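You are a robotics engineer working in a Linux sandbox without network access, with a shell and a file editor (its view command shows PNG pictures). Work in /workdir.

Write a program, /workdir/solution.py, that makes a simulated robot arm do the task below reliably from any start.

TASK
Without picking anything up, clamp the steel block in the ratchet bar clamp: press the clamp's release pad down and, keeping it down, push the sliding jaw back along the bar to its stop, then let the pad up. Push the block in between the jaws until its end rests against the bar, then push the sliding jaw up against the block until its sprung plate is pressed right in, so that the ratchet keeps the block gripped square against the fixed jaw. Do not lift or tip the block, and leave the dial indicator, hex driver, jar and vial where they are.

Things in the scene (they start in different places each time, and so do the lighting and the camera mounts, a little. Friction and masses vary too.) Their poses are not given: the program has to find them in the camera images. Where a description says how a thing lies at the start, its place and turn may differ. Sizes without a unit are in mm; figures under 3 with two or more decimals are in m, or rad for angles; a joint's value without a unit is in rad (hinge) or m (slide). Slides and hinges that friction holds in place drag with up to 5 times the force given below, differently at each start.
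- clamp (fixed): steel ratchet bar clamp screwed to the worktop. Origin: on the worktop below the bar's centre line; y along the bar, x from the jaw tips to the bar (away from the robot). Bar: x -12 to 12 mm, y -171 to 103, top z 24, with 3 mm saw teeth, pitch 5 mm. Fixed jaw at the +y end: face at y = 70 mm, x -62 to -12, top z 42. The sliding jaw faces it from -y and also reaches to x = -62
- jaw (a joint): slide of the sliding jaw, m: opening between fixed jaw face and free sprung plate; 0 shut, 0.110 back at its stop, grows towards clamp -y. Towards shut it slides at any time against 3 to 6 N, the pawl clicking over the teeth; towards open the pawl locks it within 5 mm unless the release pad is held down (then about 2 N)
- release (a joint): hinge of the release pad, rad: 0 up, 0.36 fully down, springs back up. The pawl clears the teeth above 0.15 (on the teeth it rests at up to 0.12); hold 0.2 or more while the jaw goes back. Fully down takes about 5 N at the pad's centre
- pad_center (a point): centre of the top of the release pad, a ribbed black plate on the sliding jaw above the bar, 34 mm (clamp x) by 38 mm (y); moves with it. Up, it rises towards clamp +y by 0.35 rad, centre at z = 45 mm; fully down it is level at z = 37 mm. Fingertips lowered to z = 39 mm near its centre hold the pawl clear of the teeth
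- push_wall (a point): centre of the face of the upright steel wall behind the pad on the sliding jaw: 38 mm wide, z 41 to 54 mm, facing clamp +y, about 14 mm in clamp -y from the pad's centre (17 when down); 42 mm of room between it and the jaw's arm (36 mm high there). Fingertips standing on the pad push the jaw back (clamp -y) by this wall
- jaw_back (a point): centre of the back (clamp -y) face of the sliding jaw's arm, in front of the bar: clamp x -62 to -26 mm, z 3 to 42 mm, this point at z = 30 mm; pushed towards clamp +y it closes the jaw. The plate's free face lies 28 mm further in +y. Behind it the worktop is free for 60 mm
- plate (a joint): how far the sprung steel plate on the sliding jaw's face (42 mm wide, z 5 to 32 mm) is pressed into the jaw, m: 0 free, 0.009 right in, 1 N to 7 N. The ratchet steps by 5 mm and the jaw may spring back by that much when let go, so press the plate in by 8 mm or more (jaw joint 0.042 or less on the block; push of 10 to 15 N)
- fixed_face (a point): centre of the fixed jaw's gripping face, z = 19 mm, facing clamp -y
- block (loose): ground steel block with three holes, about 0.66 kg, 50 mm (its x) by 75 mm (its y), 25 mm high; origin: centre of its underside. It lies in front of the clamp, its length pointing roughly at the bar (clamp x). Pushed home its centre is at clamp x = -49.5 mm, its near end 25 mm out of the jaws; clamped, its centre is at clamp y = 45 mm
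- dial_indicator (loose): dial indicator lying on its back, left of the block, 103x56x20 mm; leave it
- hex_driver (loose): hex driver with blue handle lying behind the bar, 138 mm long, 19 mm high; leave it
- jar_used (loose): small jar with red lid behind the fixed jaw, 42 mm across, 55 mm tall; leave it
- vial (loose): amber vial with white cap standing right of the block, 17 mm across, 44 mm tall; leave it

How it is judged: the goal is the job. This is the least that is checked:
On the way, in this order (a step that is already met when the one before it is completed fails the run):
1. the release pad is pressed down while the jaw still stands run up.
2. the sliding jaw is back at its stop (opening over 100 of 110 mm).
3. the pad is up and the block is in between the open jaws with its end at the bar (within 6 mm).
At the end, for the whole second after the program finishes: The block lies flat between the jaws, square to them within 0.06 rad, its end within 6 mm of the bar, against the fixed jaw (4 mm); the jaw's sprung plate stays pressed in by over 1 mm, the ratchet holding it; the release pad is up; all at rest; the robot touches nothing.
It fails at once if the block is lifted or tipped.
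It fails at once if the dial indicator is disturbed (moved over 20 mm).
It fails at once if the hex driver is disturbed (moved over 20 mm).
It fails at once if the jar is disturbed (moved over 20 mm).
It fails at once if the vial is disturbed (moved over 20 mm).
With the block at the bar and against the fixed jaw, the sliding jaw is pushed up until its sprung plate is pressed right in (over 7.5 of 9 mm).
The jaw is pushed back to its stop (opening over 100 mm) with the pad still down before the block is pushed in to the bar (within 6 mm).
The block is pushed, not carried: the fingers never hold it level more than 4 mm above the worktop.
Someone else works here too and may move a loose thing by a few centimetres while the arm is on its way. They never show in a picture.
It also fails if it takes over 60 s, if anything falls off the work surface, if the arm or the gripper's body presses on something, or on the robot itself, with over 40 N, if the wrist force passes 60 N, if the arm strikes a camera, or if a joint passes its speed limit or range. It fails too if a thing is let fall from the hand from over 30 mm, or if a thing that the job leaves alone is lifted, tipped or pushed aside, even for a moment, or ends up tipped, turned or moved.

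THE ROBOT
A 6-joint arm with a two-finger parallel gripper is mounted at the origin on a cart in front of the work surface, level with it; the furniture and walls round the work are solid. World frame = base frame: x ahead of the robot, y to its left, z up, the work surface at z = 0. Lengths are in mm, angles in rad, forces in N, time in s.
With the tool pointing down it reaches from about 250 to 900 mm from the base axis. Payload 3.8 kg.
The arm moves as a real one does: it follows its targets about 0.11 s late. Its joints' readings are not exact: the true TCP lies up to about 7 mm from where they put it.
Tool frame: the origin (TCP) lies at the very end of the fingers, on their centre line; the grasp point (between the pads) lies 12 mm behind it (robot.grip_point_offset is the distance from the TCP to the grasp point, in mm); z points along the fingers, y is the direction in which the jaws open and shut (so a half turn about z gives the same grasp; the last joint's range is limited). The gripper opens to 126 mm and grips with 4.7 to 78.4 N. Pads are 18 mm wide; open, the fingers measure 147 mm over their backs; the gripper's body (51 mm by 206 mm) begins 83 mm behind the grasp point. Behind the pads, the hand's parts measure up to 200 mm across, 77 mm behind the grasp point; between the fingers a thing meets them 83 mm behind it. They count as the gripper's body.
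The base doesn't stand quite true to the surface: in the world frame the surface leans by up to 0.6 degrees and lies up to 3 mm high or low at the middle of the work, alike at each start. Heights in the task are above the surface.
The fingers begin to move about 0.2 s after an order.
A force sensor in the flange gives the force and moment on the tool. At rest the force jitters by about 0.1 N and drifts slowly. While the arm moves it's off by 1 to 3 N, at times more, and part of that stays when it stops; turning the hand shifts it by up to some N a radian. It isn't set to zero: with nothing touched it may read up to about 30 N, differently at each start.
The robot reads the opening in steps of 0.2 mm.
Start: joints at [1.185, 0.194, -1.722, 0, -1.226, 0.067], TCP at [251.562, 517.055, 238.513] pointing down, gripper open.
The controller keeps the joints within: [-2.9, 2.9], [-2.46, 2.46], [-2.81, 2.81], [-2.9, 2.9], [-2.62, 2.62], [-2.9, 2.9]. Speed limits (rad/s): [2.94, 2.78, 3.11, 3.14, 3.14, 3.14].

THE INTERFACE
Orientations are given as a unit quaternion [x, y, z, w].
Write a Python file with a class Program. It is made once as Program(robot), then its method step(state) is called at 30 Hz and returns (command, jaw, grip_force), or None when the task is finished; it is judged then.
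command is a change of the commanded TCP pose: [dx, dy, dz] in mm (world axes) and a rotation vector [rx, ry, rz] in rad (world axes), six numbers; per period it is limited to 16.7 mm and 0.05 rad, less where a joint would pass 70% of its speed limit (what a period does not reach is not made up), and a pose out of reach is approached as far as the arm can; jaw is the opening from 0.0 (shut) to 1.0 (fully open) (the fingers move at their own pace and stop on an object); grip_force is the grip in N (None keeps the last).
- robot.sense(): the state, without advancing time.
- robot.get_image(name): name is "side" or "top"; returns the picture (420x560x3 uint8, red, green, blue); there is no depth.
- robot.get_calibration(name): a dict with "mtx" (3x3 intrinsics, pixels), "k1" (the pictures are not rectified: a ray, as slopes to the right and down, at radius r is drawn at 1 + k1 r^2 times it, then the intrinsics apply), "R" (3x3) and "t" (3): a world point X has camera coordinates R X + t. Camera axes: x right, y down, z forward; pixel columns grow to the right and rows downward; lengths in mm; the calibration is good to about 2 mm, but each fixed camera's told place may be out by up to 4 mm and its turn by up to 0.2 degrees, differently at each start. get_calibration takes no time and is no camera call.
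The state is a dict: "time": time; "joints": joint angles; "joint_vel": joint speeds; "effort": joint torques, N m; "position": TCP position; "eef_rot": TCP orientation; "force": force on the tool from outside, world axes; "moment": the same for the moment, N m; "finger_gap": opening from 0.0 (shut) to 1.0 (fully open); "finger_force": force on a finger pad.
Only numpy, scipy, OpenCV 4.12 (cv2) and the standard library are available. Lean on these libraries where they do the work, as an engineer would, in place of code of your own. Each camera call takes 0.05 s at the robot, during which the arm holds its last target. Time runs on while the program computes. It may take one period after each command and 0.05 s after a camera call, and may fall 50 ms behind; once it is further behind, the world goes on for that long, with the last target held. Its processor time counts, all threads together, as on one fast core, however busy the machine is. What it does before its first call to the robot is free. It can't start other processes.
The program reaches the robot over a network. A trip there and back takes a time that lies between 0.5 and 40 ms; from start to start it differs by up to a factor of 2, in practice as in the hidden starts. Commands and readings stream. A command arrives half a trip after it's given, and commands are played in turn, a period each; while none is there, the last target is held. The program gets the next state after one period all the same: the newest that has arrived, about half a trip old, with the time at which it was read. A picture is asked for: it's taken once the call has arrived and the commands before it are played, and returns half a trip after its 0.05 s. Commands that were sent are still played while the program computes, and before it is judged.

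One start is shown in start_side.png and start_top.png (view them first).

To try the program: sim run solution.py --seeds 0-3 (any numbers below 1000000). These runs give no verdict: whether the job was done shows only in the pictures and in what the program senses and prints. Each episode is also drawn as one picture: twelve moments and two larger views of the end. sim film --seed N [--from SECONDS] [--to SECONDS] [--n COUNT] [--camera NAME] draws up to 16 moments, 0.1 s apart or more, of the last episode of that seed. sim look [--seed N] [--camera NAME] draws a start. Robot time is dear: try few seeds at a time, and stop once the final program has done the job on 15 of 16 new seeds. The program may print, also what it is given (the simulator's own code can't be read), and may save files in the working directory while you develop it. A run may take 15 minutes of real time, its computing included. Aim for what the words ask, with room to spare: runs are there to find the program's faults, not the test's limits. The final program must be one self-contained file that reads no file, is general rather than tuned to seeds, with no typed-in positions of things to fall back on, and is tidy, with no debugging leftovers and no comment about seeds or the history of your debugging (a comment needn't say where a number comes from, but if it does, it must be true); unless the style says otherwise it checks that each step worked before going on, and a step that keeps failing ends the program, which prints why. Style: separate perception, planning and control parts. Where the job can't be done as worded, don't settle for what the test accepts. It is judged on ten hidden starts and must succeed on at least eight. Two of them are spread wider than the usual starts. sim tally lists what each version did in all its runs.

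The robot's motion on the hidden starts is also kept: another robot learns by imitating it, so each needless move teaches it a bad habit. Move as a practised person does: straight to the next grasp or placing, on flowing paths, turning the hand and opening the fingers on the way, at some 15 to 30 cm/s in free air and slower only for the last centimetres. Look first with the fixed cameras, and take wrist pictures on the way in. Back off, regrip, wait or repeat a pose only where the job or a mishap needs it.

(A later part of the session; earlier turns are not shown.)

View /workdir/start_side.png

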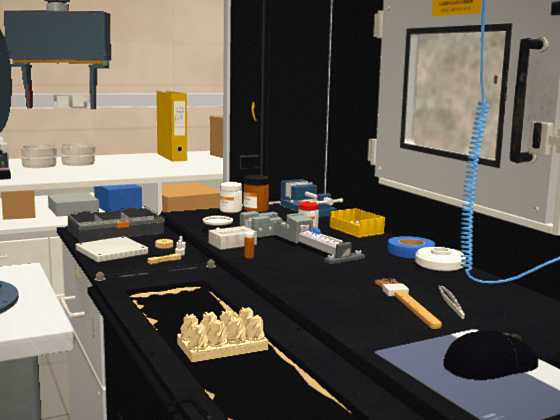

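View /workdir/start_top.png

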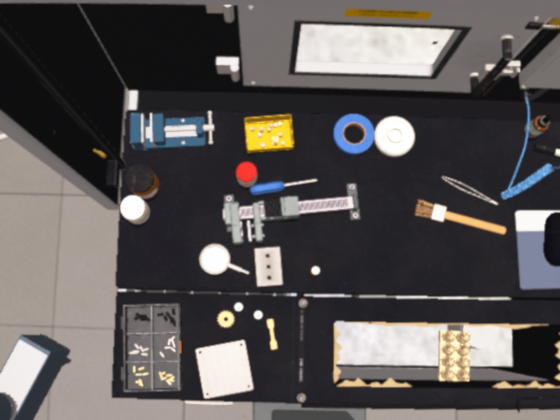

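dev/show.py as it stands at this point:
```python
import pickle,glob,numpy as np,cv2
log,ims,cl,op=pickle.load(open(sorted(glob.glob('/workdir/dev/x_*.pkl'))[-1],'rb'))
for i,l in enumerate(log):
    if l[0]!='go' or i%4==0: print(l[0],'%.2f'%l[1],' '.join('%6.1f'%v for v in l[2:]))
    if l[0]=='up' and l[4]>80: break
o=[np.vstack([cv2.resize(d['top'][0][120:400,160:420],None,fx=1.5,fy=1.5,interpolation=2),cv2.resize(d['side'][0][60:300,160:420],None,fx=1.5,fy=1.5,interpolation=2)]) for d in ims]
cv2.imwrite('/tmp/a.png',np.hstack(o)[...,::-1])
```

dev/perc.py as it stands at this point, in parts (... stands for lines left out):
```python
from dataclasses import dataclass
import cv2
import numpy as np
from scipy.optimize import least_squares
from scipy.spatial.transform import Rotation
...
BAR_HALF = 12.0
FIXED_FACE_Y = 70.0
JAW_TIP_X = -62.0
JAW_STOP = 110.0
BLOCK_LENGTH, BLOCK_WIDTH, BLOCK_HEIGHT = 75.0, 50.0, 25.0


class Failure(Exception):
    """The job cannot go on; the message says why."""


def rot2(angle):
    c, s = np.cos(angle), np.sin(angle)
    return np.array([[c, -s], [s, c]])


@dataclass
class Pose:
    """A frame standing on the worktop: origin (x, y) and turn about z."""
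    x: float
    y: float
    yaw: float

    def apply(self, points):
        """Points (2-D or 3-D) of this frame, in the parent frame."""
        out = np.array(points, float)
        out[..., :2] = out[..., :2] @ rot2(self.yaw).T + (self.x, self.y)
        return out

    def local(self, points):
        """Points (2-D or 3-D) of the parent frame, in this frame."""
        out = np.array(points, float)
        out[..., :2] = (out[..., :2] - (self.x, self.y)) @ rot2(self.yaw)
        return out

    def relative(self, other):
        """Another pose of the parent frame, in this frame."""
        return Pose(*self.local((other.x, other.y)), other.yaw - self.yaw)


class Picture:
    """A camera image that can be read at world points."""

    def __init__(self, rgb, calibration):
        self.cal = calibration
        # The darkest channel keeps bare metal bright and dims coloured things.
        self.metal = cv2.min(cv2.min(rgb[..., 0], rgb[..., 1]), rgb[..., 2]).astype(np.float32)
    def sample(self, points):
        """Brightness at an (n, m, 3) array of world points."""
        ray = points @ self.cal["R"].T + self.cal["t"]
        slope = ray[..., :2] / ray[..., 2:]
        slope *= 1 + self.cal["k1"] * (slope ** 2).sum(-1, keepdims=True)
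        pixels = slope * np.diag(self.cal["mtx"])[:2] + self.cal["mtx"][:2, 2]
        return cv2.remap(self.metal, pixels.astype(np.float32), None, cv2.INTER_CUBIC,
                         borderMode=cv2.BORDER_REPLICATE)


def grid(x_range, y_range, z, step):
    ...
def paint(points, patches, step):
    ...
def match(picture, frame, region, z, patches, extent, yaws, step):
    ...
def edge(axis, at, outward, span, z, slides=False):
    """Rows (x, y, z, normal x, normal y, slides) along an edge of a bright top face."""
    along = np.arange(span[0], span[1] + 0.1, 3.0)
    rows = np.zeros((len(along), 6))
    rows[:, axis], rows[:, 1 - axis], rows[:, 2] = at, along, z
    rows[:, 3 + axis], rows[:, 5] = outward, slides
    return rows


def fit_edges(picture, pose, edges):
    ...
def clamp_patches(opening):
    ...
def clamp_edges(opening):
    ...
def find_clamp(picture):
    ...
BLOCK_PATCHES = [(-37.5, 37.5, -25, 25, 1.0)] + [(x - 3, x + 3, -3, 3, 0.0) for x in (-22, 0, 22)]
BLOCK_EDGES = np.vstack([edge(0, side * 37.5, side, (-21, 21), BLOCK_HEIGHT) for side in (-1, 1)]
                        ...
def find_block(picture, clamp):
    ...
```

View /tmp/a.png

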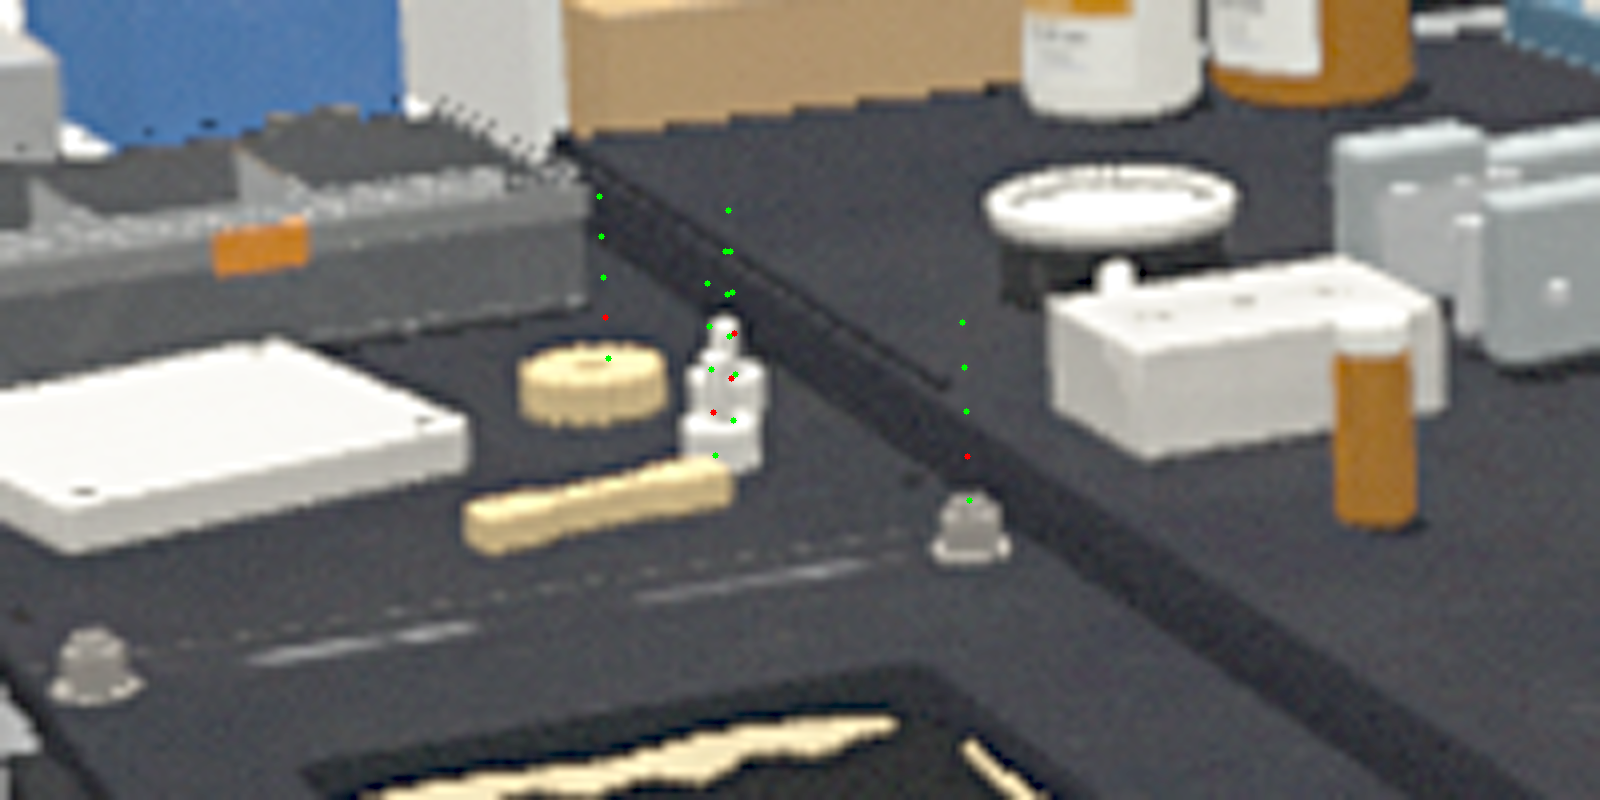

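```bash
cd /workdir; cat > solution.py <<'E'
"""Clamp the steel block in the ratchet bar clamp, by pushing only.

Perception finds the clamp and the block with the fixed cameras, planning lays
out fingertip paths in the clamp's frame, and control streams them to the arm
under force guards. Each hard stop the fingers meet (pad down, jaw at its stop,
block at the bar) also corrects the camera-to-arm offset along that axis.

Lengths are in mm, angles in rad, forces in N. A hand pose is (x, y, z, yaw),
with the fingers pointing down and opening along the y axis of that yaw.
"""
from collections import deque
from dataclasses import dataclass

import cv2
import numpy as np
from scipy.optimize import least_squares
from scipy.spatial.transform import Rotation

cv2.setNumThreads(1)

X, Y, Z, YAW = range(4)

# The clamp, in its own frame.
BAR_HALF = 12.0
FIXED_FACE_Y = 70.0
JAW_TIP_X = -62.0
JAW_STOP = 110.0
PLATE_TRAVEL = 9.0
PLATE_TO_BACK = 28.0
PLATE_TO_WALL = 70.0
PAD_DOWN_Z = 37.0
WALL_TOP_Z = 54.0

# The block; its pose has x along its length.
BLOCK_HALF_LENGTH, BLOCK_HALF_WIDTH, BLOCK_HEIGHT = 37.5, 25.0, 25.0
BLOCK_HOME_X = -BAR_HALF - BLOCK_HALF_LENGTH

# The gripper.
FULL_GAP = 126.0
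FINGER_HALF_WIDTH = 9.0
FINGER_THICKNESS = 10.5


class Failure(Exception):
    """The job cannot go on; the message says why."""


def rot2(angle):
    c, s = np.cos(angle), np.sin(angle)
    return np.array([[c, -s], [s, c]])


@dataclass
class Pose:
    """A frame standing on the worktop: origin (x, y) and turn about z."""
    x: float
    y: float
    yaw: float

    def apply(self, points):
        """Points (2-D or 3-D) of this frame, in the parent frame."""
        out = np.array(points, float)
        out[..., :2] = out[..., :2] @ rot2(self.yaw).T + (self.x, self.y)
        return out

    def local(self, points):
        """Points (2-D or 3-D) of the parent frame, in this frame."""
        out = np.array(points, float)
        out[..., :2] = (out[..., :2] - (self.x, self.y)) @ rot2(self.yaw)
        return out

    def relative(self, other):
        """Another pose of the parent frame, in this frame."""
        return Pose(*self.local((other.x, other.y)), other.yaw - self.yaw)


WORLD = Pose(0.0, 0.0, 0.0)


# ---------------------------------------------------------------- perception

class Picture:
    """A camera image that can be read at world points."""

    def __init__(self, rgb, calibration):
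        self.cal = calibration
        # The darkest channel keeps bare metal bright and dims coloured things.
        self.metal = cv2.min(cv2.min(rgb[..., 0], rgb[..., 1]), rgb[..., 2]).astype(np.float32)

    def pixels(self, points):
        ray = points @ self.cal["R"].T + self.cal["t"]
        slope = ray[..., :2] / ray[..., 2:]
        slope *= 1 + self.cal["k1"] * (slope ** 2).sum(-1, keepdims=True)
        return slope * np.diag(self.cal["mtx"])[:2] + self.cal["mtx"][:2, 2]

    def sample(self, points):
        """Brightness at an (n, m, 3) array of world points."""
        return cv2.remap(self.metal, self.pixels(points).astype(np.float32), None,
                         cv2.INTER_CUBIC, borderMode=cv2.BORDER_REPLICATE)


def grid(x_range, y_range, z, step):
    x, y = np.meshgrid(np.arange(*x_range, step), np.arange(*y_range, step), indexing="ij")
    return np.stack([x, y, np.full(x.shape, float(z))], -1)


def paint(points, patches, step):
    """Brightness at points of rectangles (x0, x1, y0, y1, level) laid one over another."""
    image = np.zeros(points.shape[:2], np.float32)
    x, y = points[..., X], points[..., Y]
    for x0, x1, y0, y1, level in patches:
        cover_x = np.clip(np.minimum(x - x0, x1 - x) / step + 0.5, 0, 1)
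        cover_y = np.clip(np.minimum(y - y0, y1 - y) / step + 0.5, 0, 1)
        image += (level - image) * cover_x * cover_y
    return image


def match(picture, frame, region, z, patches, extent, yaws, step):
    """Best (score, world pose) of a painted shape within a region of a frame."""
    view = picture.sample(frame.apply(grid(*region, z, step)))
    cells = grid(*extent, z, step)
    best = (-1.0, frame)
    for yaw in yaws:
        template = paint(Pose(0, 0, yaw).local(cells), patches, step)
        _, score, _, (col, row) = cv2.minMaxLoc(cv2.matchTemplate(view, template, cv2.TM_CCOEFF_NORMED))
        if score > best[0]:
            origin = (region[X][0] + row * step - extent[X][0], region[Y][0] + col * step - extent[Y][0])
            best = (score, Pose(*frame.apply(origin), frame.yaw + yaw))
    return best


def edge(axis, at, outward, span, z, slides=False):
    """Rows (x, y, z, normal x, normal y, slides) along an edge of a bright top face."""
    along = np.arange(span[0], span[1] + 0.1, 3.0)
    rows = np.zeros((len(along), 6))
    rows[:, axis], rows[:, 1 - axis], rows[:, 2] = at, along, z
    rows[:, 3 + axis], rows[:, 5] = outward, slides
    return rows


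def fit_edges(picture, pose, edges):
    """Refine a world pose on a model's edges.

    Returns the pose, the shift along y of the sliding edges, and the share of edges that fit.
    """
    step, least_contrast, blur_swell = 0.5, 8.0, 0.7
    normals, slides = edges[:, 3:5], edges[:, 5]
    slide = share = 0.0
    for reach in (6.0, 4.0, 3.0):
        offsets = np.arange(-reach, reach + step / 2, step)
        points = edges[:, :3] + np.outer(slides * slide, (0, 1, 0))
        probes = np.repeat(points[:, None], len(offsets), 1)
        probes[..., :2] += normals[:, None] * (offsets[:, None] + blur_swell)
        drop = -np.gradient(picture.sample(pose.apply(probes)), step, axis=1)
        peak = drop.max(1)
        seen = peak > least_contrast
        if seen.sum() < 12:
            return pose, slide, 0.0
        weight = np.clip(drop - 0.6 * peak[:, None], 0, None)[seen]
        found = weight @ offsets / weight.sum(1)
        # Unknowns, lightly damped: x, y, turn (as mm at 100 mm) and slide.
        turn = (points[:, X] * normals[:, Y] - points[:, Y] * normals[:, X]) / 100
        design = np.column_stack([normals, turn, slides * normals[:, Y]])[seen]
        a, b = np.vstack([design, 0.05 * np.eye(4)]), np.append(found, np.zeros(4))
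        fix = least_squares(lambda p: a @ p - b, np.zeros(4), lambda p: a.copy(),
                            loss="soft_l1", f_scale=0.5, max_nfev=12).x
        pose = Pose(*pose.apply(fix[:2]), pose.yaw + fix[2] / 100)
        slide += fix[3]
        share = np.sum(np.abs(design @ fix - found) < 2.0) / len(edges)
    return pose, slide, share


def clamp_patches(opening):
    """The clamp from above: feet, bar, fixed jaw, plate, arm, pad and housing."""
    face = FIXED_FACE_Y - opening
    return [(-35, 40, -174, -155, 0.4), (-32, 42, 78, 98, 0.4), (-12, 12, -161, 103, 1.0),
            (-60, 22, 70, 89, 0.8), (-20, 22, 89, 99, 0.8),
            (-60, -18, face - 6, face, 1.0), (-60, 17, face - 28, face - 15, 0.8),
            (-15, 21, face - 70, face - 35, 0.0), (-15, 24, face - 106, face - 70, 0.8)]


def clamp_edges(opening):
    face = FIXED_FACE_Y - opening
    rows = [edge(Y, 88, 1, (-58, -43), 42), edge(X, JAW_TIP_X, -1, (74, 84), 42),
            edge(Y, -161, -1, (-8, 8), 24), edge(Y, face, 1, (-57, -24), 32, True),
            edge(Y, face - 15, 1, (-45, -37), 42, True),
            edge(Y, face - PLATE_TO_BACK, -1, (-45, -37), 42, True),
            edge(Y, face - PLATE_TO_WALL, 1, (-12, 12), WALL_TOP_Z, True),
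            edge(X, 19, 1, (face - 102, face - 75), WALL_TOP_Z, True)]
    rows += [edge(X, side * BAR_HALF, side, span, 24)
             for side in (-1, 1) for span in ((-150, face - 112), (face + 4, 62))]
    return np.vstack(rows)


def find_clamp(top):
    """The clamp's world pose and its jaw opening, or None."""
    within_reach = ((300, 920), (-330, 560))
    _, rough = match(top, WORLD, within_reach, 30, clamp_patches(30),
                     ((-112, 112), (-192, 124)), np.arange(-0.64, 0.73, 0.08), 4.0)
    tries = [(*match(top, rough, ((-90, 66), (-204, 136)), 30, clamp_patches(opening),
                     ((-76, 52), (-184, 116)), (-0.03, 0.0, 0.03), 3.0), opening)
             for opening in np.arange(0.0, JAW_STOP + 1, 5.0)]
    score, pose, opening = max(tries, key=lambda found: found[0])
    pose, slide, share = fit_edges(top, pose, clamp_edges(opening))
    return (pose, opening - slide) if score > 0.6 and share > 0.5 else None


BLOCK_PATCHES = ([(-BLOCK_HALF_LENGTH, BLOCK_HALF_LENGTH, -BLOCK_HALF_WIDTH, BLOCK_HALF_WIDTH, 1.0)]
                 + [(x - 3, x + 3, -3, 3, 0.0) for x in (-22, 0, 22)])
BLOCK_EDGES = np.vstack(
    [edge(X, side * BLOCK_HALF_LENGTH, side, (-21, 21), BLOCK_HEIGHT) for side in (-1, 1)]
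    + [edge(Y, side * BLOCK_HALF_WIDTH, side, (-33, 33), BLOCK_HEIGHT) for side in (-1, 1)])


def find_block(top, clamp):
    """The block's pose in the clamp's frame, or None."""
    score, pose = match(top, clamp, ((-270, 12), (-140, 170)), BLOCK_HEIGHT, BLOCK_PATCHES,
                        ((-51, 52), (-48, 49)), np.arange(-0.75, 0.76, 0.125), 3.0)
    pose, _, share = fit_edges(top, pose, BLOCK_EDGES)
    global DBG; DBG = (score, share)
    return clamp.relative(pose) if score > 0.5 and share > 0.4 else None


def block_moved(before, after, clamp, block):
    """Whether the block has shifted between two pictures of one camera."""
    corners = [(x * BLOCK_HALF_LENGTH, y * BLOCK_HALF_WIDTH, z)
               for x in (-1, 1) for y in (-1, 1) for z in (0, BLOCK_HEIGHT)]
    pixels = before.pixels(clamp.apply(block.apply(corners)))
    size, centre = np.ptp(pixels, axis=0).astype(int) + 6, tuple(pixels.mean(0).round())
    reach = 24
    template = cv2.getRectSubPix(before.metal, tuple(size), centre)
    view = cv2.getRectSubPix(after.metal, tuple(size + 2 * reach), centre)
    _, score, _, at = cv2.minMaxLoc(cv2.matchTemplate(view, template, cv2.TM_CCOEFF_NORMED))
    global DBG2; DBG2 = (score, at)
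    return np.abs(np.subtract(at, reach)).max() > 1


# ------------------------------------------------------------------ planning
# A leg is (hand pose, speed, radius by which its end corner is rounded).

PERIOD = 1 / 30
ACCELERATION = 700.0
TRAVEL_SPEED, DESCENT_SPEED, PUSH_SPEED, TOUCH_SPEED = 280.0, 150.0, 80.0, 20.0
CLEAR_Z = 78.0          # fingertips pass over everything on the worktop
BLOCK_PUSH_Z = 11.0
JAW_PUSH_X, JAW_PUSH_Z = -45.0, 27.0
BLOCK_PUSH_GAP = 20.0   # two fingers this far apart keep the block square to the hand
UNCERTAINTY = 14.0      # how far the cameras and the arm may disagree before a touch

# Where the fingers are at each hard stop.
AT_JAW_STOP_Y = FIXED_FACE_Y - JAW_STOP - PLATE_TO_WALL + FINGER_THICKNESS
AT_BLOCK_HOME_X = BLOCK_HOME_X - BLOCK_HALF_LENGTH - FINGER_HALF_WIDTH
AT_CLAMPED_Y = FIXED_FACE_Y - 2 * BLOCK_HALF_WIDTH + PLATE_TRAVEL - PLATE_TO_BACK - FINGER_THICKNESS
BEHIND_JAW_Y = FIXED_FACE_Y - JAW_STOP - PLATE_TO_BACK - FINGER_THICKNESS - 9.0


def trajectory(start, legs):
    """Hand poses, a period apart, along the legs from rest to rest."""
    metric = (1, 1, 1, 60)
    corners = np.array([start] + [leg[0] for leg in legs], float)
    lengths = np.maximum(np.linalg.norm(np.diff(corners, axis=0) * metric, axis=1), 1e-6)
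    points, caps = [corners[:1]], [[0.0]]
    for i, (_, speed, radius) in enumerate(legs):
        corner = corners[i + 1]
        radius = min(radius, *(0.5 * lengths[i:i + 2])) if i + 1 < len(legs) else 0.0
        entry = corner + (corners[i] - corner) * radius / lengths[i]
        points.append(np.linspace(points[-1][-1], entry, int(lengths[i]) + 3)[1:])
        caps.append(np.full(len(points[-1]), speed))
        if radius > 0:
            leave = corner + (corners[i + 2] - corner) * radius / lengths[i + 1]
            u = np.linspace(0, 1, int(2 * radius) + 5)[1:, None]
            points.append((1 - u) ** 2 * entry + 2 * u * (1 - u) * corner + u ** 2 * leave)
            caps.append(np.full(len(u), max(speed, legs[i + 1][1])))
    points, speed = np.vstack(points), np.concatenate(caps)
    distinct = np.append(True, np.linalg.norm(np.diff(points, axis=0), axis=1) > 1e-6)
    points, speed = points[distinct], speed[distinct]
    if len(points) < 3:
        return iter(points[-1:])

    # Limit the speed in the bends, then the acceleration along the path both ways.
    steps = np.diff(points, axis=0) * metric
    ds = np.linalg.norm(steps, axis=1)
    bend = np.linalg.norm(np.diff(steps / ds[:, None], axis=0), axis=1) / (0.5 * (ds[1:] + ds[:-1]))
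    speed[1:-1] = np.minimum(speed[1:-1], np.sqrt(1.5 * ACCELERATION / (bend + 1e-9)))
    speed[-1] = 0.0
    gain = 2 * ACCELERATION * np.append(0, np.cumsum(ds))
    squared = np.minimum.accumulate(speed ** 2 - gain) + gain
    squared = np.minimum.accumulate((squared + gain)[::-1])[::-1] - gain
    speed = np.sqrt(np.maximum(squared, 0))
    times = np.append(0, np.cumsum(2 * ds / (speed[1:] + speed[:-1] + 1e-9)))
    ticks = np.arange(PERIOD, times[-1] + PERIOD, PERIOD)
    return iter(np.column_stack([np.interp(ticks, times, column) for column in points.T]))


def above(pose, z):
    return np.array([pose[X], pose[Y], z, pose[YAW]])


def hop(here, back_off, there):
    """Legs that back off from a contact, then arch over to above another pose."""
    free = here + np.append(back_off, (0, 0))
    return [(free, 60.0, 4.0), (above(free, CLEAR_Z), TRAVEL_SPEED, 25.0),
            (above(there, CLEAR_Z), TRAVEL_SPEED, 25.0)]


def press_legs(opening, from_wall):
    """Legs from high up down on to the release pad, ending below where it bottoms out."""
    y = FIXED_FACE_Y - opening - PLATE_TO_WALL + from_wall
    return [((0, y, 120, 0), TRAVEL_SPEED, 50.0), ((0, y, WALL_TOP_Z + 6, 0), DESCENT_SPEED, 0.0),
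            ((0, y, PAD_DOWN_Z + 9, 0), 35.0, 0.0), ((0, y, PAD_DOWN_Z - UNCERTAINTY - 5, 0), 18.0, 0.0)]


def open_legs(z):
    """Legs that run the jaw back, ending beyond its stop."""
    return [((0, AT_JAW_STOP_Y + 5, z, 0), 100.0, 0.0),
            ((0, AT_JAW_STOP_Y - UNCERTAINTY - 12, z, 0), TOUCH_SPEED, 0.0)]


def block_course(block, sideslip):
    """Poses through which a block pushed from behind turns square and runs up to the bar."""
    xs = np.linspace(block.x, BLOCK_HOME_X - 10, 13)
    left = np.clip(1 - (xs - block.x) / max(30.0, 180 * abs(block.yaw)), 0, 1)
    yaws = block.yaw * left
    slopes = np.tan(yaws + sideslip * np.linspace(1, 0, len(xs)) ** 0.5)
    ys = block.y + np.append(0, np.cumsum(0.5 * (slopes[1:] + slopes[:-1]) * np.diff(xs)))
    return [Pose(*pose) for pose in zip(xs, ys, yaws)]


def jaw_clearance(course):
    """The least room between the block and either open jaw along a course."""
    sides = [(x, y) for x in np.linspace(-BLOCK_HALF_LENGTH, BLOCK_HALF_LENGTH, 26)
             for y in (-BLOCK_HALF_WIDTH, BLOCK_HALF_WIDTH)]
    points = np.vstack([pose.apply(sides) for pose in course])
    ys = points[points[:, X] > JAW_TIP_X - 4, Y]
    return min(FIXED_FACE_Y - ys.max(), ys.min() - (FIXED_FACE_Y - JAW_STOP))


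def plan_course(block):
    """The straightest course that passes between the jaws, or None."""
    courses = [block_course(block, slip) for slip in (0, 0.08, -0.08, 0.16, -0.16, 0.24, -0.24)]
    best = max(courses, key=lambda course: min(jaw_clearance(course), 10.0))
    return best if jaw_clearance(best) > 4.0 else None


def hand_at(block, x, y):
    """The hand pose for pushing the block, at a point of the block's frame."""
    return np.array([*block.apply((x, y)), BLOCK_PUSH_Z, block.yaw])


def push_in_plan(course):
    """Where to come down behind the block, and legs that push it home and beyond."""
    behind = -BLOCK_HALF_LENGTH - FINGER_HALF_WIDTH
    legs = [(hand_at(course[0], behind, 0), 60.0, 2.0)]
    legs += [(hand_at(pose, behind, 0), PUSH_SPEED, 2.0) for pose in course[1:]]
    legs.append(((AT_BLOCK_HOME_X + UNCERTAINTY + 10, course[-1].y, BLOCK_PUSH_Z, 0), TOUCH_SPEED, 0.0))
    return hand_at(course[0], behind - UNCERTAINTY, 0), legs


def push_across_plan(block):
    """Where to come down beside the block, and legs that bring it in front of the open jaws."""
    middle = FIXED_FACE_Y - JAW_STOP / 2
    miss = block.apply((BLOCK_HALF_LENGTH, 0))[Y] - middle
    side = np.sign(miss)
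    touch = side * (BLOCK_HALF_WIDTH + FINGER_THICKNESS)
    shift = side * max(abs(miss) - 12.0, 5.0)
    return hand_at(block, 0, touch + side * 6), [(hand_at(block, 0, touch - shift), 60.0, 0.0)]


def close_legs():
    """Legs that run the jaw up to the block, ending beyond where the plate bottoms out."""
    return [((JAW_PUSH_X, AT_CLAMPED_Y - 4, JAW_PUSH_Z, 0), PUSH_SPEED, 0.0),
            ((JAW_PUSH_X, AT_CLAMPED_Y + 20, JAW_PUSH_Z, 0), TOUCH_SPEED, 0.0)]


def at_bar(block):
    return block.x > BLOCK_HOME_X - 4.0 and abs(block.yaw) < 0.1


# ------------------------------------------------------------------- control

class Arm:
    """Streams hand poses given in a work frame, and reads position and force in it."""

    def __init__(self, state, frame):
        self.frame = frame
        self.offset = np.zeros(3)   # where the arm reads a point, less where it lies in the frame
        self.gap = 0.0
        self.state = state
        self._forces = deque([state["force"]], maxlen=5)
        self._bias = state["force"]
        tool_x = Rotation.from_quat(state["eef_rot"]).as_matrix()[:, X]
        self._sent = np.append(state["position"], np.arctan2(tool_x[Y], tool_x[X]))

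    def update(self, state):
        self.state = state
        self._forces.append(state["force"])

    @property
    def target(self):
        return np.append(self.frame.local(self._sent[:3]) - self.offset, self._sent[YAW] - self.frame.yaw)

    @property
    def pose(self):
        return np.append(self.frame.local(self.state["position"]) - self.offset, self.target[YAW])

    @property
    def force(self):
        return Pose(0, 0, self.frame.yaw).local(self.state["force"] - self._bias)

    def tare(self):
        self._bias = np.median(self._forces, axis=0)

    def register(self, axis, value):
        """Shift the work frame so that the fingers are now at this value along an axis."""
        self.offset[axis] += self.pose[axis] - value

    def command(self, pose):
        goal = np.append(self.frame.apply(pose[:3] + self.offset), pose[YAW] + self.frame.yaw)
        change, self._sent = goal - self._sent, goal
        return np.array([*change[:3], 0.0, 0.0, change[YAW]]), self.gap / FULL_GAP, 40.0

    def path(self, legs):
        return trajectory(self.target, legs)

    def follow(self, poses, until=lambda: False):
        """Play poses until the condition holds; returns whether it did. The rest stay unplayed."""
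        while not until():
            pose = next(poses, None)
            if pose is None:
                return False
            yield self.command(pose)
        return True

    def relax(self, axes):
        """Stop leaning on a contact: bring the target back to where the fingers are."""
        pose = self.target
        pose[axes] = self.pose[axes]
        yield self.command(pose)

    def pressing(self, poses, force):
        """The poses, with their height trimmed to keep about this force downwards."""
        trim = 0.0
        for pose in poses:
            trim = np.clip(trim + 0.03 * (self.force[Z] - force), -4.0, 1.0)
            yield pose + (0, 0, trim, 0)


class Program:
    """Does the steps of the job in turn, checking each."""

    TRIES = 3

    def __init__(self, robot):
        self.robot = robot
        self.arm = None
        self.clamp = None
        self.commands = None

    def step(self, state):
        if self.commands is None:
            self.commands = self.job(state)
        else:
            self.arm.update(state)
        try:
            return next(self.commands, None)
        except Failure as why:
            print(f"Stopped: {why}")
            return None

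    def picture(self, camera):
        return Picture(self.robot.get_image(camera), self.robot.get_calibration(camera))

    def look(self, name, find):
        for _ in range(self.TRIES):
            found = find(self.picture("top"))
            if found is not None:
                return found
        raise Failure(f"the top camera does not show the {name}")

    def look_for_block(self):
        return self.look("block", lambda top: find_block(top, self.clamp))

    def job(self, state):
        self.clamp, opening = self.look("clamp", find_clamp)
        self.arm = Arm(state, self.clamp)
        yield from self.open_jaw(opening)
        yield from self.seat_block()
        yield from self.close_jaw()
        print("Done: the block is clamped.")

    def open_jaw(self, opening):
        """Press the pad down and run the jaw back; ends with the fingers on the pad at the stop."""
        arm, from_wall, lift = self.arm, 21.0, []
        for _ in range(self.TRIES):
            path = arm.path(lift + press_legs(opening, from_wall))
            yield from arm.follow(path, lambda: arm.target[Z] > CLEAR_Z)
            yield from arm.follow(path, lambda: arm.target[Z] < WALL_TOP_Z + 5)
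            arm.tare()
            landed = yield from arm.follow(path, lambda: arm.force[Z] > 9.0)
            yield from arm.relax([Z])
            if not landed or arm.pose[Z] > (PAD_DOWN_Z + WALL_TOP_Z) / 2 + 1:
                trouble = "the fingers do not press the release pad down"
                from_wall += 7.0
            else:
                arm.register(Z, PAD_DOWN_Z)
                # The fingers slide on the pad until they meet the wall, so friction is allowed for.
                stopped = yield from arm.follow(arm.pressing(arm.path(open_legs(PAD_DOWN_Z)), 10.0),
                                                lambda: arm.force[Y] > 7.0 + max(arm.force[Z], 10.0))
                yield from arm.relax([Y])
                short = arm.pose[Y] - AT_JAW_STOP_Y
                if stopped and short < UNCERTAINTY:
                    arm.register(Y, AT_JAW_STOP_Y)
                    return
                trouble = "the jaw does not go back to its stop"
                opening = max(opening, min(JAW_STOP - short, JAW_STOP))
            print(f"Retrying: {trouble}")
            lift = [(above(arm.target, CLEAR_Z + 10), DESCENT_SPEED, 5.0)]
        raise Failure(trouble)

    def seat_block(self):
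        """Push the block in to the bar; ends with the fingers shut behind the sliding jaw."""
        arm, back_off = self.arm, np.array([0.0, 3.0])
        block = self.look_for_block()
        for _ in range(self.TRIES + 1):
            back_off = yield from self.push_block(block, back_off)
            landing = np.array([JAW_PUSH_X, BEHIND_JAW_Y, JAW_PUSH_Z, 0.0])
            path = arm.path(hop(arm.target, back_off, landing) + [(landing, DESCENT_SPEED, 0.0)])
            yield from arm.follow(path, lambda: arm.target[Z] > BLOCK_HEIGHT + 15)
            arm.gap = 0.0
            yield from arm.follow(path)
            block, back_off = self.look_for_block(), np.zeros(2)
            if at_bar(block):
                return
            print("Retrying: the block is not at the bar yet")
        raise Failure("the block does not go in to the bar")

    def push_block(self, block, back_off):
        """Make one push on the block; returns the way to back off from it."""
        arm, seen = self.arm, self.picture("side")
        course = plan_course(block)
        landing, legs = push_in_plan(course) if course else push_across_plan(block)
        path = arm.path(hop(arm.target, back_off, landing) + [(landing, 110.0, 8.0)] + legs)
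        yield from arm.follow(path, lambda: arm.target[Z] > WALL_TOP_Z + 10)
        arm.gap = BLOCK_PUSH_GAP if course else 0.0

        # The arm now hides the block from above, so the side camera checks that it is still there.
        yield from arm.follow(path, lambda: arm.target[Z] < BLOCK_HEIGHT + 20)
        arm.tare()
        if block_moved(seen, self.picture("side"), self.clamp, block):
            return np.zeros(2)

        blocked = yield from arm.follow(path, lambda: np.linalg.norm(arm.force) > 14.0)
        yield from arm.relax([X, Y])
        if course and blocked and abs(arm.pose[X] - AT_BLOCK_HOME_X) < UNCERTAINTY:
            arm.register(X, AT_BLOCK_HOME_X)
        away = landing[:2] - legs[0][0][:2]
        return 12.0 * away / np.linalg.norm(away)

    def close_jaw(self):
        """Run the jaw up until the plate is right in, then stand clear and check the grip."""
        arm = self.arm
        path = arm.path(close_legs())
        yield from arm.follow(path, lambda: arm.target[Y] > BEHIND_JAW_Y + 5)
        arm.tare()
        stopped = yield from arm.follow(path, lambda: -arm.force[Y] > 26.0)
        yield from arm.relax([Y])
        print("closed", stopped, arm.pose[Y] - AT_CLAMPED_Y)
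        free = arm.target - (0, 14, 0, 0)
        yield from arm.follow(arm.path([(free, 100.0, 7.0), ((JAW_PUSH_X, BEHIND_JAW_Y, 100, 0), TRAVEL_SPEED, 0.0)]))
        for _ in range(4): yield arm.command(arm.target)
        self.look_for_block()
E
cat > dev/tail.py <<'E'

import pickle,time
_P=Program
class Program(_P):
    def __init__(s,r):
        super().__init__(r); s.log=[]; s.ims=[]; s.t=0
    def picture(s,c):
        im,cal=s.robot.get_image(c),s.robot.get_calibration(c); s.ims.append((c,s.t,im,cal)); return Picture(im,cal)
    def look_for_block(s):
        b=super().look_for_block(); print('  t=%.1f block %.1f %.1f %.3f'%(s.t,b.x,b.y,b.yaw),np.round(globals().get('DBG',0),2)); return b
    def step(s,st):
        s.t=st['time']; first=s.commands is None
        o=super().step(st); a=s.arm
        if first:
            s.b0=b=find_block(Picture(*s.ims[0][2:]),s.clamp); print('  clamp %.0f %.0f %.2f block0 %.1f %.1f %.3f'%(s.clamp.x,s.clamp.y,s.clamp.yaw,b.x,b.y,b.yaw))
        s.log.append((s.t,*a.target[:3],*a.pose[:3],*a.force,st['finger_gap']*126,a.target[3]*57.3))
        if o is None:
            print('  offset',a.offset.round(1),globals().get('DBG2'))
            pickle.dump((s.log,s.ims,s.clamp.__dict__),open('/workdir/dev/r_%d_%d.pkl'%(s.clamp.x,s.clamp.y),'wb'))
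        return o
E
cat > dev/go.sh <<'E'
cd /workdir; cat solution.py dev/tail.py > dev/logged.py; sim run dev/logged.py --seeds $1
E
cat > dev/show.py <<'E'
import pickle,sys
log,ims,cl=pickle.load(open(f'/workdir/dev/r_{sys.argv[1]}.pkl','rb'))
for l in log[::int(sys.argv[4])]:
    if float(sys.argv[2])<=l[0]<=float(sys.argv[3]): print('%.2f'%l[0],' '.join('%6.1f'%v for v in l[1:]))
E
sh dev/go.sh 0; python3 dev/show.py 624_90 2.3 30 2
```

```text
seed 0: ran (15.17 s, 0.12 s of it while the program computed)
  peaks (forces smoothed over 0.04 s; joint_speed as a share of its limit): {'wrist_N': 34.61, 'joint_speed': 0.2}
  printed:
      clamp 625 90 0.08 block0 -123.1 19.5 -0.056
      t=5.7 block -123.1 19.5 -0.056 [0.96 1.  ]
      t=11.1 block -49.8 17.4 0.002 [0.74 0.71]
    closed True 5.150088224126032
      t=13.8 block -48.5 42.1 -0.087 [0.6  0.66]
    Done: the block is clamped.
      offset [ 3.5 -1.9  1. ] (0.9824864268302917, (24, 24))
seed 0 drawn, picture: /workdir/pics/film_6_0.png
1 run
2.31  -24.7   19.2  128.6  -51.8   51.2  140.1    5.2   -3.2    1.6    0.4    4.3
2.38  -15.2    5.9  125.2  -41.2   36.5  136.5    4.2   -5.1    0.0    0.4    2.7
2.44   -8.0   -4.2  119.8  -30.7   22.0  132.9    5.8   -4.0   -1.3    0.4    1.4
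2.51   -3.2  -10.8  111.5  -20.7    8.5  129.3    4.8   -6.8   -0.8    0.4    0.6
2.58   -0.6  -14.5  100.1  -12.0   -2.4  124.5    5.6   -6.6    1.3    0.4    0.1
2.64   -0.0  -15.3   88.8   -5.1  -10.0  116.8    6.6   -6.7    0.9    0.4    0.0
2.71   -0.0  -15.3   78.8   -1.2  -14.1  105.7    6.5   -5.9   -0.5    0.4    0.0
2.77   -0.0  -15.3   69.3    1.1  -15.1   94.2    7.1   -5.8   -1.4    0.4    0.0
2.84   -0.0  -15.3   62.6    2.8  -15.0   83.8    6.4   -6.1    0.3    0.4    0.0
2.91   -0.0  -15.3   58.9    2.4  -15.0   73.8    6.7   -6.5   -0.5    0.4    0.0
2.98   -0.0  -15.3   56.6    0.8  -15.2   65.5   -0.5    0.0   -0.3    0.4    0.0
3.04   -0.0  -15.3   54.3   -0.2  -15.3   60.2   -1.0    0.3    0.2    0.4    0.0
3.11   -0.0  -15.3   51.9   -0.0  -15.3   57.7   -0.1    0.8    0.1    0.4    0.0
3.17   -0.0  -15.3   49.6    0.8  -15.2   56.1   -0.8    0.0    0.0    0.4    0.0
3.24   -0.0  -15.3   47.3    1.3  -15.2   54.4   -0.5   -0.0    0.8    0.4    0.0
3.31   -0.0  -15.3   45.2    1.3  -15.1   52.2   -0.4   -0.3    0.4    0.4    0.0
3.38   -0.0  -15.3   43.9    1.3  -15.1   49.9   -1.4    2.6    6.6    0.4    0.0
3.44   -0.0  -15.3   42.7    1.3  -15.1   47.6   -0.6    1.2    2.8    0.4    0.0
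3.51   -0.0  -15.3   41.5    1.1  -15.2   45.8    0.1    2.0    2.7    0.4    0.0
3.58   -0.0  -15.3   40.3    0.9  -15.2   44.3   -0.1    1.9    3.4    0.4    0.0
3.64   -0.0  -15.3   39.1    0.8  -15.2   43.1   -0.4    2.1    3.2    0.4    0.0
3.71   -0.0  -15.3   37.9    0.8  -15.2   41.9   -0.3    2.4    3.8    0.4    0.0
3.77   -0.0  -15.3   36.7    0.7  -15.2   40.7   -0.1    2.8    4.3    0.4    0.0
3.84   -0.0  -15.3   35.5    0.7  -15.2   39.5    0.1    3.4    4.7    0.4    0.0
3.91   -0.0  -15.3   38.3    0.8  -15.1   38.3   -0.6    5.5   10.0    0.4    0.0
3.98   -0.0  -16.9   38.1    0.8  -15.1   36.9   -2.9    6.3   25.6    0.4    0.0
4.04    0.0  -21.6   38.3    0.8  -15.1   36.9   -3.2    6.3   25.0    0.4    0.0
4.11   -0.0  -28.2   38.2    0.8  -15.1   36.9   -3.1    6.5   25.3    0.4    0.0
4.17   -0.0  -34.8   38.2    0.8  -16.5   36.9   -4.4    7.8   25.6    0.4    0.0
4.24    0.0  -41.5   38.2    0.9  -21.1   36.9   -6.0    7.4   27.0    0.4    0.0
4.31    0.0  -48.2   38.2    0.9  -27.4   36.9   -7.7    7.6   26.6    0.4    0.0
4.38   -0.0  -54.8   38.1    1.0  -34.2   36.8   -9.3    8.3   27.6    0.4    0.0
4.44    0.0  -61.5   38.1    1.0  -41.1   36.9   -7.9    7.2   27.4    0.4    0.0
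4.51    0.0  -68.2   38.1    1.0  -47.9   36.9   -6.1    7.3   26.4    0.4    0.0
4.58   -0.0  -74.8   38.1    1.0  -54.6   36.9   -3.7    7.6   25.1    0.4    0.0
4.64    0.0  -81.5   38.0    0.9  -61.3   36.9    0.7    7.4   23.7    0.4    0.0
4.71   -0.0  -88.2   38.0    0.8  -67.9   37.0    4.4    6.8   22.2    0.4    0.0
4.78    0.0  -93.5   38.0    0.7  -74.6   37.1    8.7    6.7   18.6    0.4    0.0
4.84   -0.0  -95.7   38.0    0.6  -81.1   37.3    6.8    7.0   12.1    0.4    0.0
4.91    0.0  -97.1   38.0    0.3  -86.6   37.3    6.3    6.0   10.8    0.4    0.0
4.97    0.0  -98.4   38.0    0.0  -90.1   37.3    7.3    6.4   10.4    0.4    0.0
5.04    0.0  -99.7   38.0   -0.4  -91.7   37.3    0.1   10.9   14.1    0.4    0.0
5.11    0.0 -101.1   38.0   -0.5  -92.7   37.2   -0.4   12.1   14.9    0.4    0.0
5.17    0.0 -102.4   38.0   -0.5  -93.7   37.3   -0.4   11.7   15.3    0.4    0.0
5.24    0.0 -103.7   38.0   -0.6  -94.8   37.3    0.1   12.4   16.2    0.4    0.0
5.31    0.0 -105.1   38.0   -0.7  -96.1   37.3   -0.9   11.6   14.3    0.4    0.0
5.38   -0.0 -106.4   38.0   -0.6  -97.5   37.4   -0.8   10.3   12.1    0.4    0.0
5.44   -0.0 -107.7   38.0   -0.7  -98.9   37.4   -0.9    9.5   12.2    0.4    0.0
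5.51   -0.0 -109.1   38.0   -0.6 -100.2   37.3   -2.3   13.7   17.6    0.4    0.0
5.58   -0.0 -110.4   38.0   -0.5 -101.3   37.3   -3.4   22.7   17.7    0.4    0.0
5.64   -0.0 -101.3   38.0   -0.5 -101.3   37.3   -2.9   28.9   19.7    0.4    0.0
5.83   -0.0  -97.9   38.0   -0.4  -99.0   37.3   -4.4   -3.5   16.8    0.4    0.0
5.90    0.0  -96.5   39.9   -0.4  -99.0   37.3   -4.3   -3.4   17.1    0.4    0.0
5.97    0.0  -96.5   45.1   -0.4  -98.6   37.3   -4.6   -6.3   17.7    0.4    0.0
6.03    0.0  -96.5   53.4   -0.5  -97.7   37.4    2.0   -5.8   13.5    0.4    0.0
6.10   -0.5  -96.2   64.3   -1.9  -97.0   38.4    4.0   -0.5    4.0    0.4   -0.0
6.17   -3.7  -94.1   72.4   -5.1  -96.6   43.0   -0.0   -1.9    1.2    0.4   -0.1
6.23   -9.7  -90.2   76.9   -7.0  -95.9   52.5   -2.2   -0.8   -0.4    0.4   -0.2
6.30  -19.1  -84.1   78.0   -6.2  -94.0   64.5   -2.5   -1.6   -0.2    0.4   -0.3
6.37  -31.1  -76.2   78.0   -5.2  -90.4   75.7    0.7   -1.1    1.3    2.1   -0.5
6.43  -45.8  -66.7   78.0  -12.3  -84.5   81.2    0.3   -0.5    1.0   12.5   -0.8
6.50  -61.4  -56.5   78.0  -26.4  -76.8   81.7   -2.0   -0.7   -0.1   18.1   -1.1
6.57  -77.1  -46.4   78.0  -41.8  -67.7   80.6   -1.9   -1.7   -0.4   19.5   -1.3
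6.63  -92.7  -36.2   78.0  -58.3  -57.6   79.8   -0.9   -0.2   -0.1   19.9   -1.6
6.70 -108.4  -26.0   78.0  -74.5  -47.4   79.7    1.6   -0.6    1.3   19.9   -1.9
6.77 -124.0  -15.9   78.0  -90.2  -37.1   79.9   -0.6   -0.8   -0.4   19.9   -2.2
6.83 -139.7   -5.7   78.0 -105.7  -26.9   80.1    0.3   -1.1    1.0   19.9   -2.4
6.90 -154.1    3.7   78.0 -121.3  -16.7   80.2   -1.3   -0.3    2.6   19.9   -2.7
6.97 -166.0   11.4   77.8 -136.8   -6.6   80.3   -0.7   -0.3    0.5   19.9   -2.9
7.03 -174.8   17.2   74.8 -151.6    2.8   80.3   -0.2   -1.3    0.8   19.9   -3.0
7.10 -180.4   20.8   68.6 -164.0   10.9   80.0   -1.0    0.6    1.7   19.9   -3.1
7.17 -183.2   22.6   59.0 -172.8   17.4   78.1   -1.2    1.4    2.8   19.9   -3.2
7.23 -183.5   22.8   50.8 -177.9   21.9   73.1   -1.1    1.4   -0.3   19.9   -3.2
7.30 -183.5   22.8   43.4 -179.9   24.4   66.3   -1.4   -0.0    0.4   19.9   -3.2
7.43 -183.5   22.8   36.1 -182.2   24.2   49.5    0.6    0.1   -1.3   19.9   -3.2
7.50 -183.5   22.8   28.8 -182.8   24.0   44.0    0.4   -0.4    0.1   19.9   -3.2
7.57 -183.5   22.8   21.4 -181.7   24.3   38.7    1.2   -0.1   -0.3   19.9   -3.2
7.63 -183.0   22.8   14.7 -181.5   24.3   32.0    0.6   -0.4   -0.3   19.9   -3.2
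7.70 -179.4   22.6   11.4 -182.2   24.2   24.3    0.6   -0.1   -1.0   19.9   -3.2
7.77 -174.8   22.4   11.0 -183.0   24.0   17.0    0.2   -0.1   -0.6   19.9   -3.2
7.83 -170.7   22.1   11.0 -184.2   23.7   11.1   -0.1   -0.2   -1.2   19.9   -3.2
7.90 -165.6   21.5   11.0 -182.6   23.6    8.4   -0.4    0.2   -0.7   19.9   -2.8
7.97 -160.3   20.8   11.0 -176.1   23.7    9.0   -0.2   -0.4   -0.6   19.9   -2.2
8.03 -155.0   20.2   11.0 -167.3   23.7   10.7    0.4   -0.9   -1.0   19.9   -1.6
8.10 -149.8   19.6   11.0 -159.2   23.2   11.9    1.2    0.2    0.3   19.9   -1.1
8.17 -144.5   19.1   11.0 -153.5   21.9   12.4   -1.2   -0.2   -1.0   19.9   -0.5
8.23 -139.2   18.7   11.0 -148.7   20.9   12.4   -1.4   -0.0    1.7   19.9   -0.1
8.30 -133.9   18.6   11.0 -144.0   20.0   12.2   -0.8   -0.5    1.1   19.9    0.0
8.37 -128.5   18.6   11.0 -139.0   19.4   12.1   -1.8   -1.2    0.8   19.9    0.0
8.43 -123.2   18.6   11.0 -133.7   19.1   12.1   -2.1   -0.8    1.1   19.9    0.0
8.50 -117.9   18.6   11.0 -128.5   19.1   12.1   -1.1    0.1    1.1   19.9    0.0
8.57 -112.5   18.6   11.0 -123.1   19.2   12.1   -0.8   -0.4    0.4   19.9    0.0
8.63 -107.2   18.6   11.0 -117.9   19.2   12.1   -1.1   -1.4    0.0   19.9    0.0
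8.70 -103.6   18.6   11.0 -112.6   19.2   12.1   -1.4   -0.8    1.3   19.9    0.0
8.77 -102.1   18.6   11.0 -107.4   19.2   12.1    0.3   -0.2    0.5   19.9    0.0
8.83 -100.8   18.6   11.0 -103.1   19.3   12.1   -0.4    0.1    0.1   19.9    0.0
8.90  -99.4   18.6   11.0 -101.0   19.2   12.0   -0.7   -0.2    0.6   19.9    0.0
8.97  -98.1   18.6   11.0 -100.3   19.1   11.9   -1.6   -0.3    1.3   19.9    0.0
9.03  -96.8   18.6   11.0  -99.7   19.1   11.9   -1.6   -0.5    1.3   19.9    0.0
9.10  -95.4   18.6   11.0  -98.5   19.1   12.0   -1.3   -0.2   -1.4   19.9    0.0
9.17  -94.1   18.6   11.0  -97.0   19.1   12.0   -0.7   -0.3   -1.6   19.9    0.0
9.23  -92.8   18.6   11.0  -95.5   19.2   12.1   -1.0   -0.1   -1.6   19.9    0.0
9.30  -91.4   18.6   11.0  -94.0   19.2   12.1   -0.8   -0.4   -1.5   19.9    0.0
9.37  -90.1   18.6   11.0  -92.7   19.2   12.1   -3.3   -1.3   -0.3   19.9    0.0
9.43  -88.8   18.6   11.0  -92.6   19.0   12.0   -8.7    0.5    8.5   19.9    0.0
9.50  -96.5   18.9   11.0  -96.0   18.8   12.0  -14.1    1.3   14.5   19.9    0.0
9.57  -99.5   19.1   11.0  -96.0   18.8   11.9  -13.7    0.8   13.3   19.9    0.0
9.63 -103.5   19.3   11.0  -96.1   18.8   11.8   -7.2    0.6    7.9   19.9    0.0
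9.70 -107.2   19.5   12.2  -97.2   18.5   10.9    1.4   -0.1   -0.7   19.9    0.0
9.77 -108.0   19.5   17.0 -100.6   17.9   10.3    1.1    0.4   -0.7   19.9    0.0
9.83 -108.0   19.5   25.0 -105.8   17.0   11.1   -0.0   -0.1   -1.2   19.9    0.0
9.90 -108.0   19.5   36.1 -107.3   16.9   15.0   -0.3    0.3   -2.3   19.9    0.0
9.97 -108.0   19.5   50.2 -108.1   17.3   22.9   -0.3    0.5   -2.0   19.9    0.0
10.03 -107.4   18.5   62.7 -110.5   17.6   33.0    0.9    1.8   -2.9   19.9    0.0
10.10 -105.1   14.6   71.3 -111.5   17.7   45.6    0.9   -0.0   -1.0   19.9    0.0
10.17 -101.0    7.7   76.3 -110.1   17.9   58.8   -0.5    1.3   -0.6   19.9    0.0
10.23  -94.9   -2.7   78.0 -106.9   17.1   69.6   -1.4    2.3    0.5   13.7    0.0
10.30  -87.2  -15.9   78.0 -102.1   12.2   76.7    0.1    0.8    0.9    3.9    0.0
10.37  -78.0  -31.5   78.0  -94.9    2.8   81.5    0.3   -0.2   -0.5    1.0    0.0
10.43  -68.6  -47.5   78.0  -86.5  -10.2   83.7    0.9    1.2    0.3    0.4    0.0
10.50  -60.3  -61.5   78.0  -77.8  -25.4   84.0    0.6   -0.3    1.1    0.4    0.0
10.57  -53.7  -72.8   77.2  -68.7  -41.5   83.5    0.6   -1.0   -0.1    0.4    0.0
10.63  -49.0  -80.7   73.2  -60.1  -56.4   83.1    2.0   -2.6   -0.2    0.4    0.0
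10.70  -46.1  -85.6   65.8  -52.6  -68.9   82.1    2.3   -1.7    1.8    0.4    0.0
10.77  -45.0  -87.5   54.9  -47.8  -78.1   78.7    0.5   -1.5    1.3    0.4    0.0
10.83  -45.0  -87.5   44.8  -46.3  -83.9   71.3    0.1   -1.5    0.3    0.4    0.0
10.90  -45.0  -87.5   35.9  -44.5  -86.5   60.6    1.1   -1.5   -1.0    0.4    0.0
10.97  -45.0  -87.5   30.0  -42.5  -87.0   50.2    1.6    0.3   -0.6    0.4    0.0
11.03  -45.0  -87.5   27.3  -42.4  -87.0   40.5    1.3   -1.1   -0.3    0.4    0.0
11.10  -45.0  -86.9   27.0  -44.0  -86.9   32.7    0.5   -1.2   -1.7    0.4    0.0
11.23  -45.0  -84.0   27.0  -45.4  -86.9   27.5    0.3    0.2   -0.6    0.4    0.0
11.30  -45.0  -78.7   27.0  -45.0  -86.9   27.5   -0.0   -0.2    0.2    0.4    0.0
11.37  -45.0  -73.4   27.0  -44.7  -86.1   27.5   -0.1   -1.2    0.2    0.4    0.0
11.43  -45.0  -68.1   27.0  -44.9  -82.5   27.1    0.6   -1.3   -0.9    0.4    0.0
11.50  -45.0  -62.7   27.0  -45.3  -76.8   26.6    0.3   -0.7   -1.7    0.4    0.0
11.57  -45.0  -57.4   27.0  -45.5  -70.6   26.2   -0.4   -9.9    5.6    0.4    0.0
11.63  -45.0  -52.1   27.0  -45.5  -64.8   26.1   -0.8   -7.8    8.7    0.4    0.0
11.70  -45.0  -46.7   27.0  -45.5  -59.2   25.9   -1.0  -16.5    9.2    0.4    0.0
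11.77  -45.0  -41.4   27.0  -45.5  -53.8   25.8   -0.7  -10.5    7.8    0.4    0.0
11.83  -45.0  -36.1   27.0  -45.5  -48.5   25.7   -0.8  -10.2    7.4    0.4    0.0
11.90  -45.0  -30.7   27.0  -45.6  -43.2   25.7    0.8  -11.2    7.7    0.4    0.0
11.97  -45.0  -25.4   27.0  -45.6  -37.9   25.7   -0.5  -14.9    9.5    0.4    0.0
12.03  -45.0  -20.1   27.0  -45.6  -32.7   25.7   -1.2  -11.3    8.8    0.4    0.0
12.10  -45.0  -15.0   27.0  -45.6  -27.3   25.7    0.4  -12.8    7.5    0.4    0.0
12.17  -45.0  -12.4   27.0  -45.7  -22.0   25.7    2.1  -11.8    6.0    0.4    0.0
12.23  -45.0  -11.1   27.0  -45.7  -17.1   25.7    1.7  -11.1    7.4    0.4    0.0
12.30  -45.0   -9.8   27.0  -45.7  -13.7   25.7    3.0  -10.5    5.5    0.4    0.0
12.37  -45.0   -8.4   27.0  -45.7  -11.8   25.7    2.8   -8.8    6.0    0.4    0.0
12.43  -45.0   -7.1   27.0  -45.7  -10.5   25.7    3.5  -10.8    6.0    0.4    0.0
12.50  -45.0   -5.8   27.0  -45.8   -9.4   25.7    5.0  -13.2    5.5    0.4    0.0
12.57  -45.0   -4.4   27.0  -45.8   -8.3   25.7    5.9  -14.2    5.0    0.4    0.0
12.63  -45.0   -3.1   27.0  -45.7   -7.2   25.7    4.2  -15.9    6.6    0.4    0.0
12.70  -45.0   -1.8   27.0  -45.8   -5.9   25.7    5.6  -14.9    5.3    0.4    0.0
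12.77  -45.0   -0.4   27.0  -45.8   -4.7   25.7    7.4  -20.2    4.4    0.4    0.0
12.83  -45.0   -4.8   27.0  -45.8   -4.3   25.8    7.7  -29.5    3.0    0.4    0.0
12.90  -45.0   -7.9   27.0  -45.8   -4.3   25.8    7.6  -28.2    2.3    0.4    0.0
12.97  -45.0  -14.1   27.2  -45.8   -4.4   25.8    7.8  -26.5    2.2    0.4    0.0
13.03  -45.0  -21.7   30.6  -45.8   -5.3   25.7    0.7    0.9    0.8    0.4    0.0
13.10  -45.0  -28.9   38.1  -45.6   -8.9   25.8    0.6    1.7   -0.9    0.4    0.0
13.17  -45.0  -38.1   47.8  -44.6  -15.4   28.2    1.1    0.9   -0.3    0.4    0.0
13.23  -45.0  -49.5   59.9  -46.2  -24.0   34.2    0.6    0.6   -1.4    0.4    0.0
13.30  -45.0  -61.2   72.2  -48.5  -34.0   43.1    1.2    0.5   -2.0    0.4    0.0
13.37  -45.0  -70.7   82.3  -49.1  -45.7   55.2    0.4    0.7   -1.5    0.4    0.0
13.43  -45.0  -78.1   90.1  -47.8  -57.5   68.4   -0.4    0.5    1.5    0.4    0.0
13.50  -45.0  -83.4   95.7  -46.5  -68.0   80.3   -0.2    0.3    0.2    0.4    0.0
13.57  -45.0  -86.5   98.9  -45.4  -76.4   89.7   -0.1    0.0    0.3    0.4    0.0
13.63  -45.0  -87.5  100.0  -44.6  -82.4   96.1   -0.1   -0.5   -0.0    0.4    0.0
13.70  -45.0  -87.5  100.0  -44.3  -86.0   99.7    0.5   -0.6    0.5    0.4    0.0
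13.77  -45.0  -87.5  100.0  -44.5  -87.3  100.9    0.5   -0.2    0.7    0.4    0.0
```

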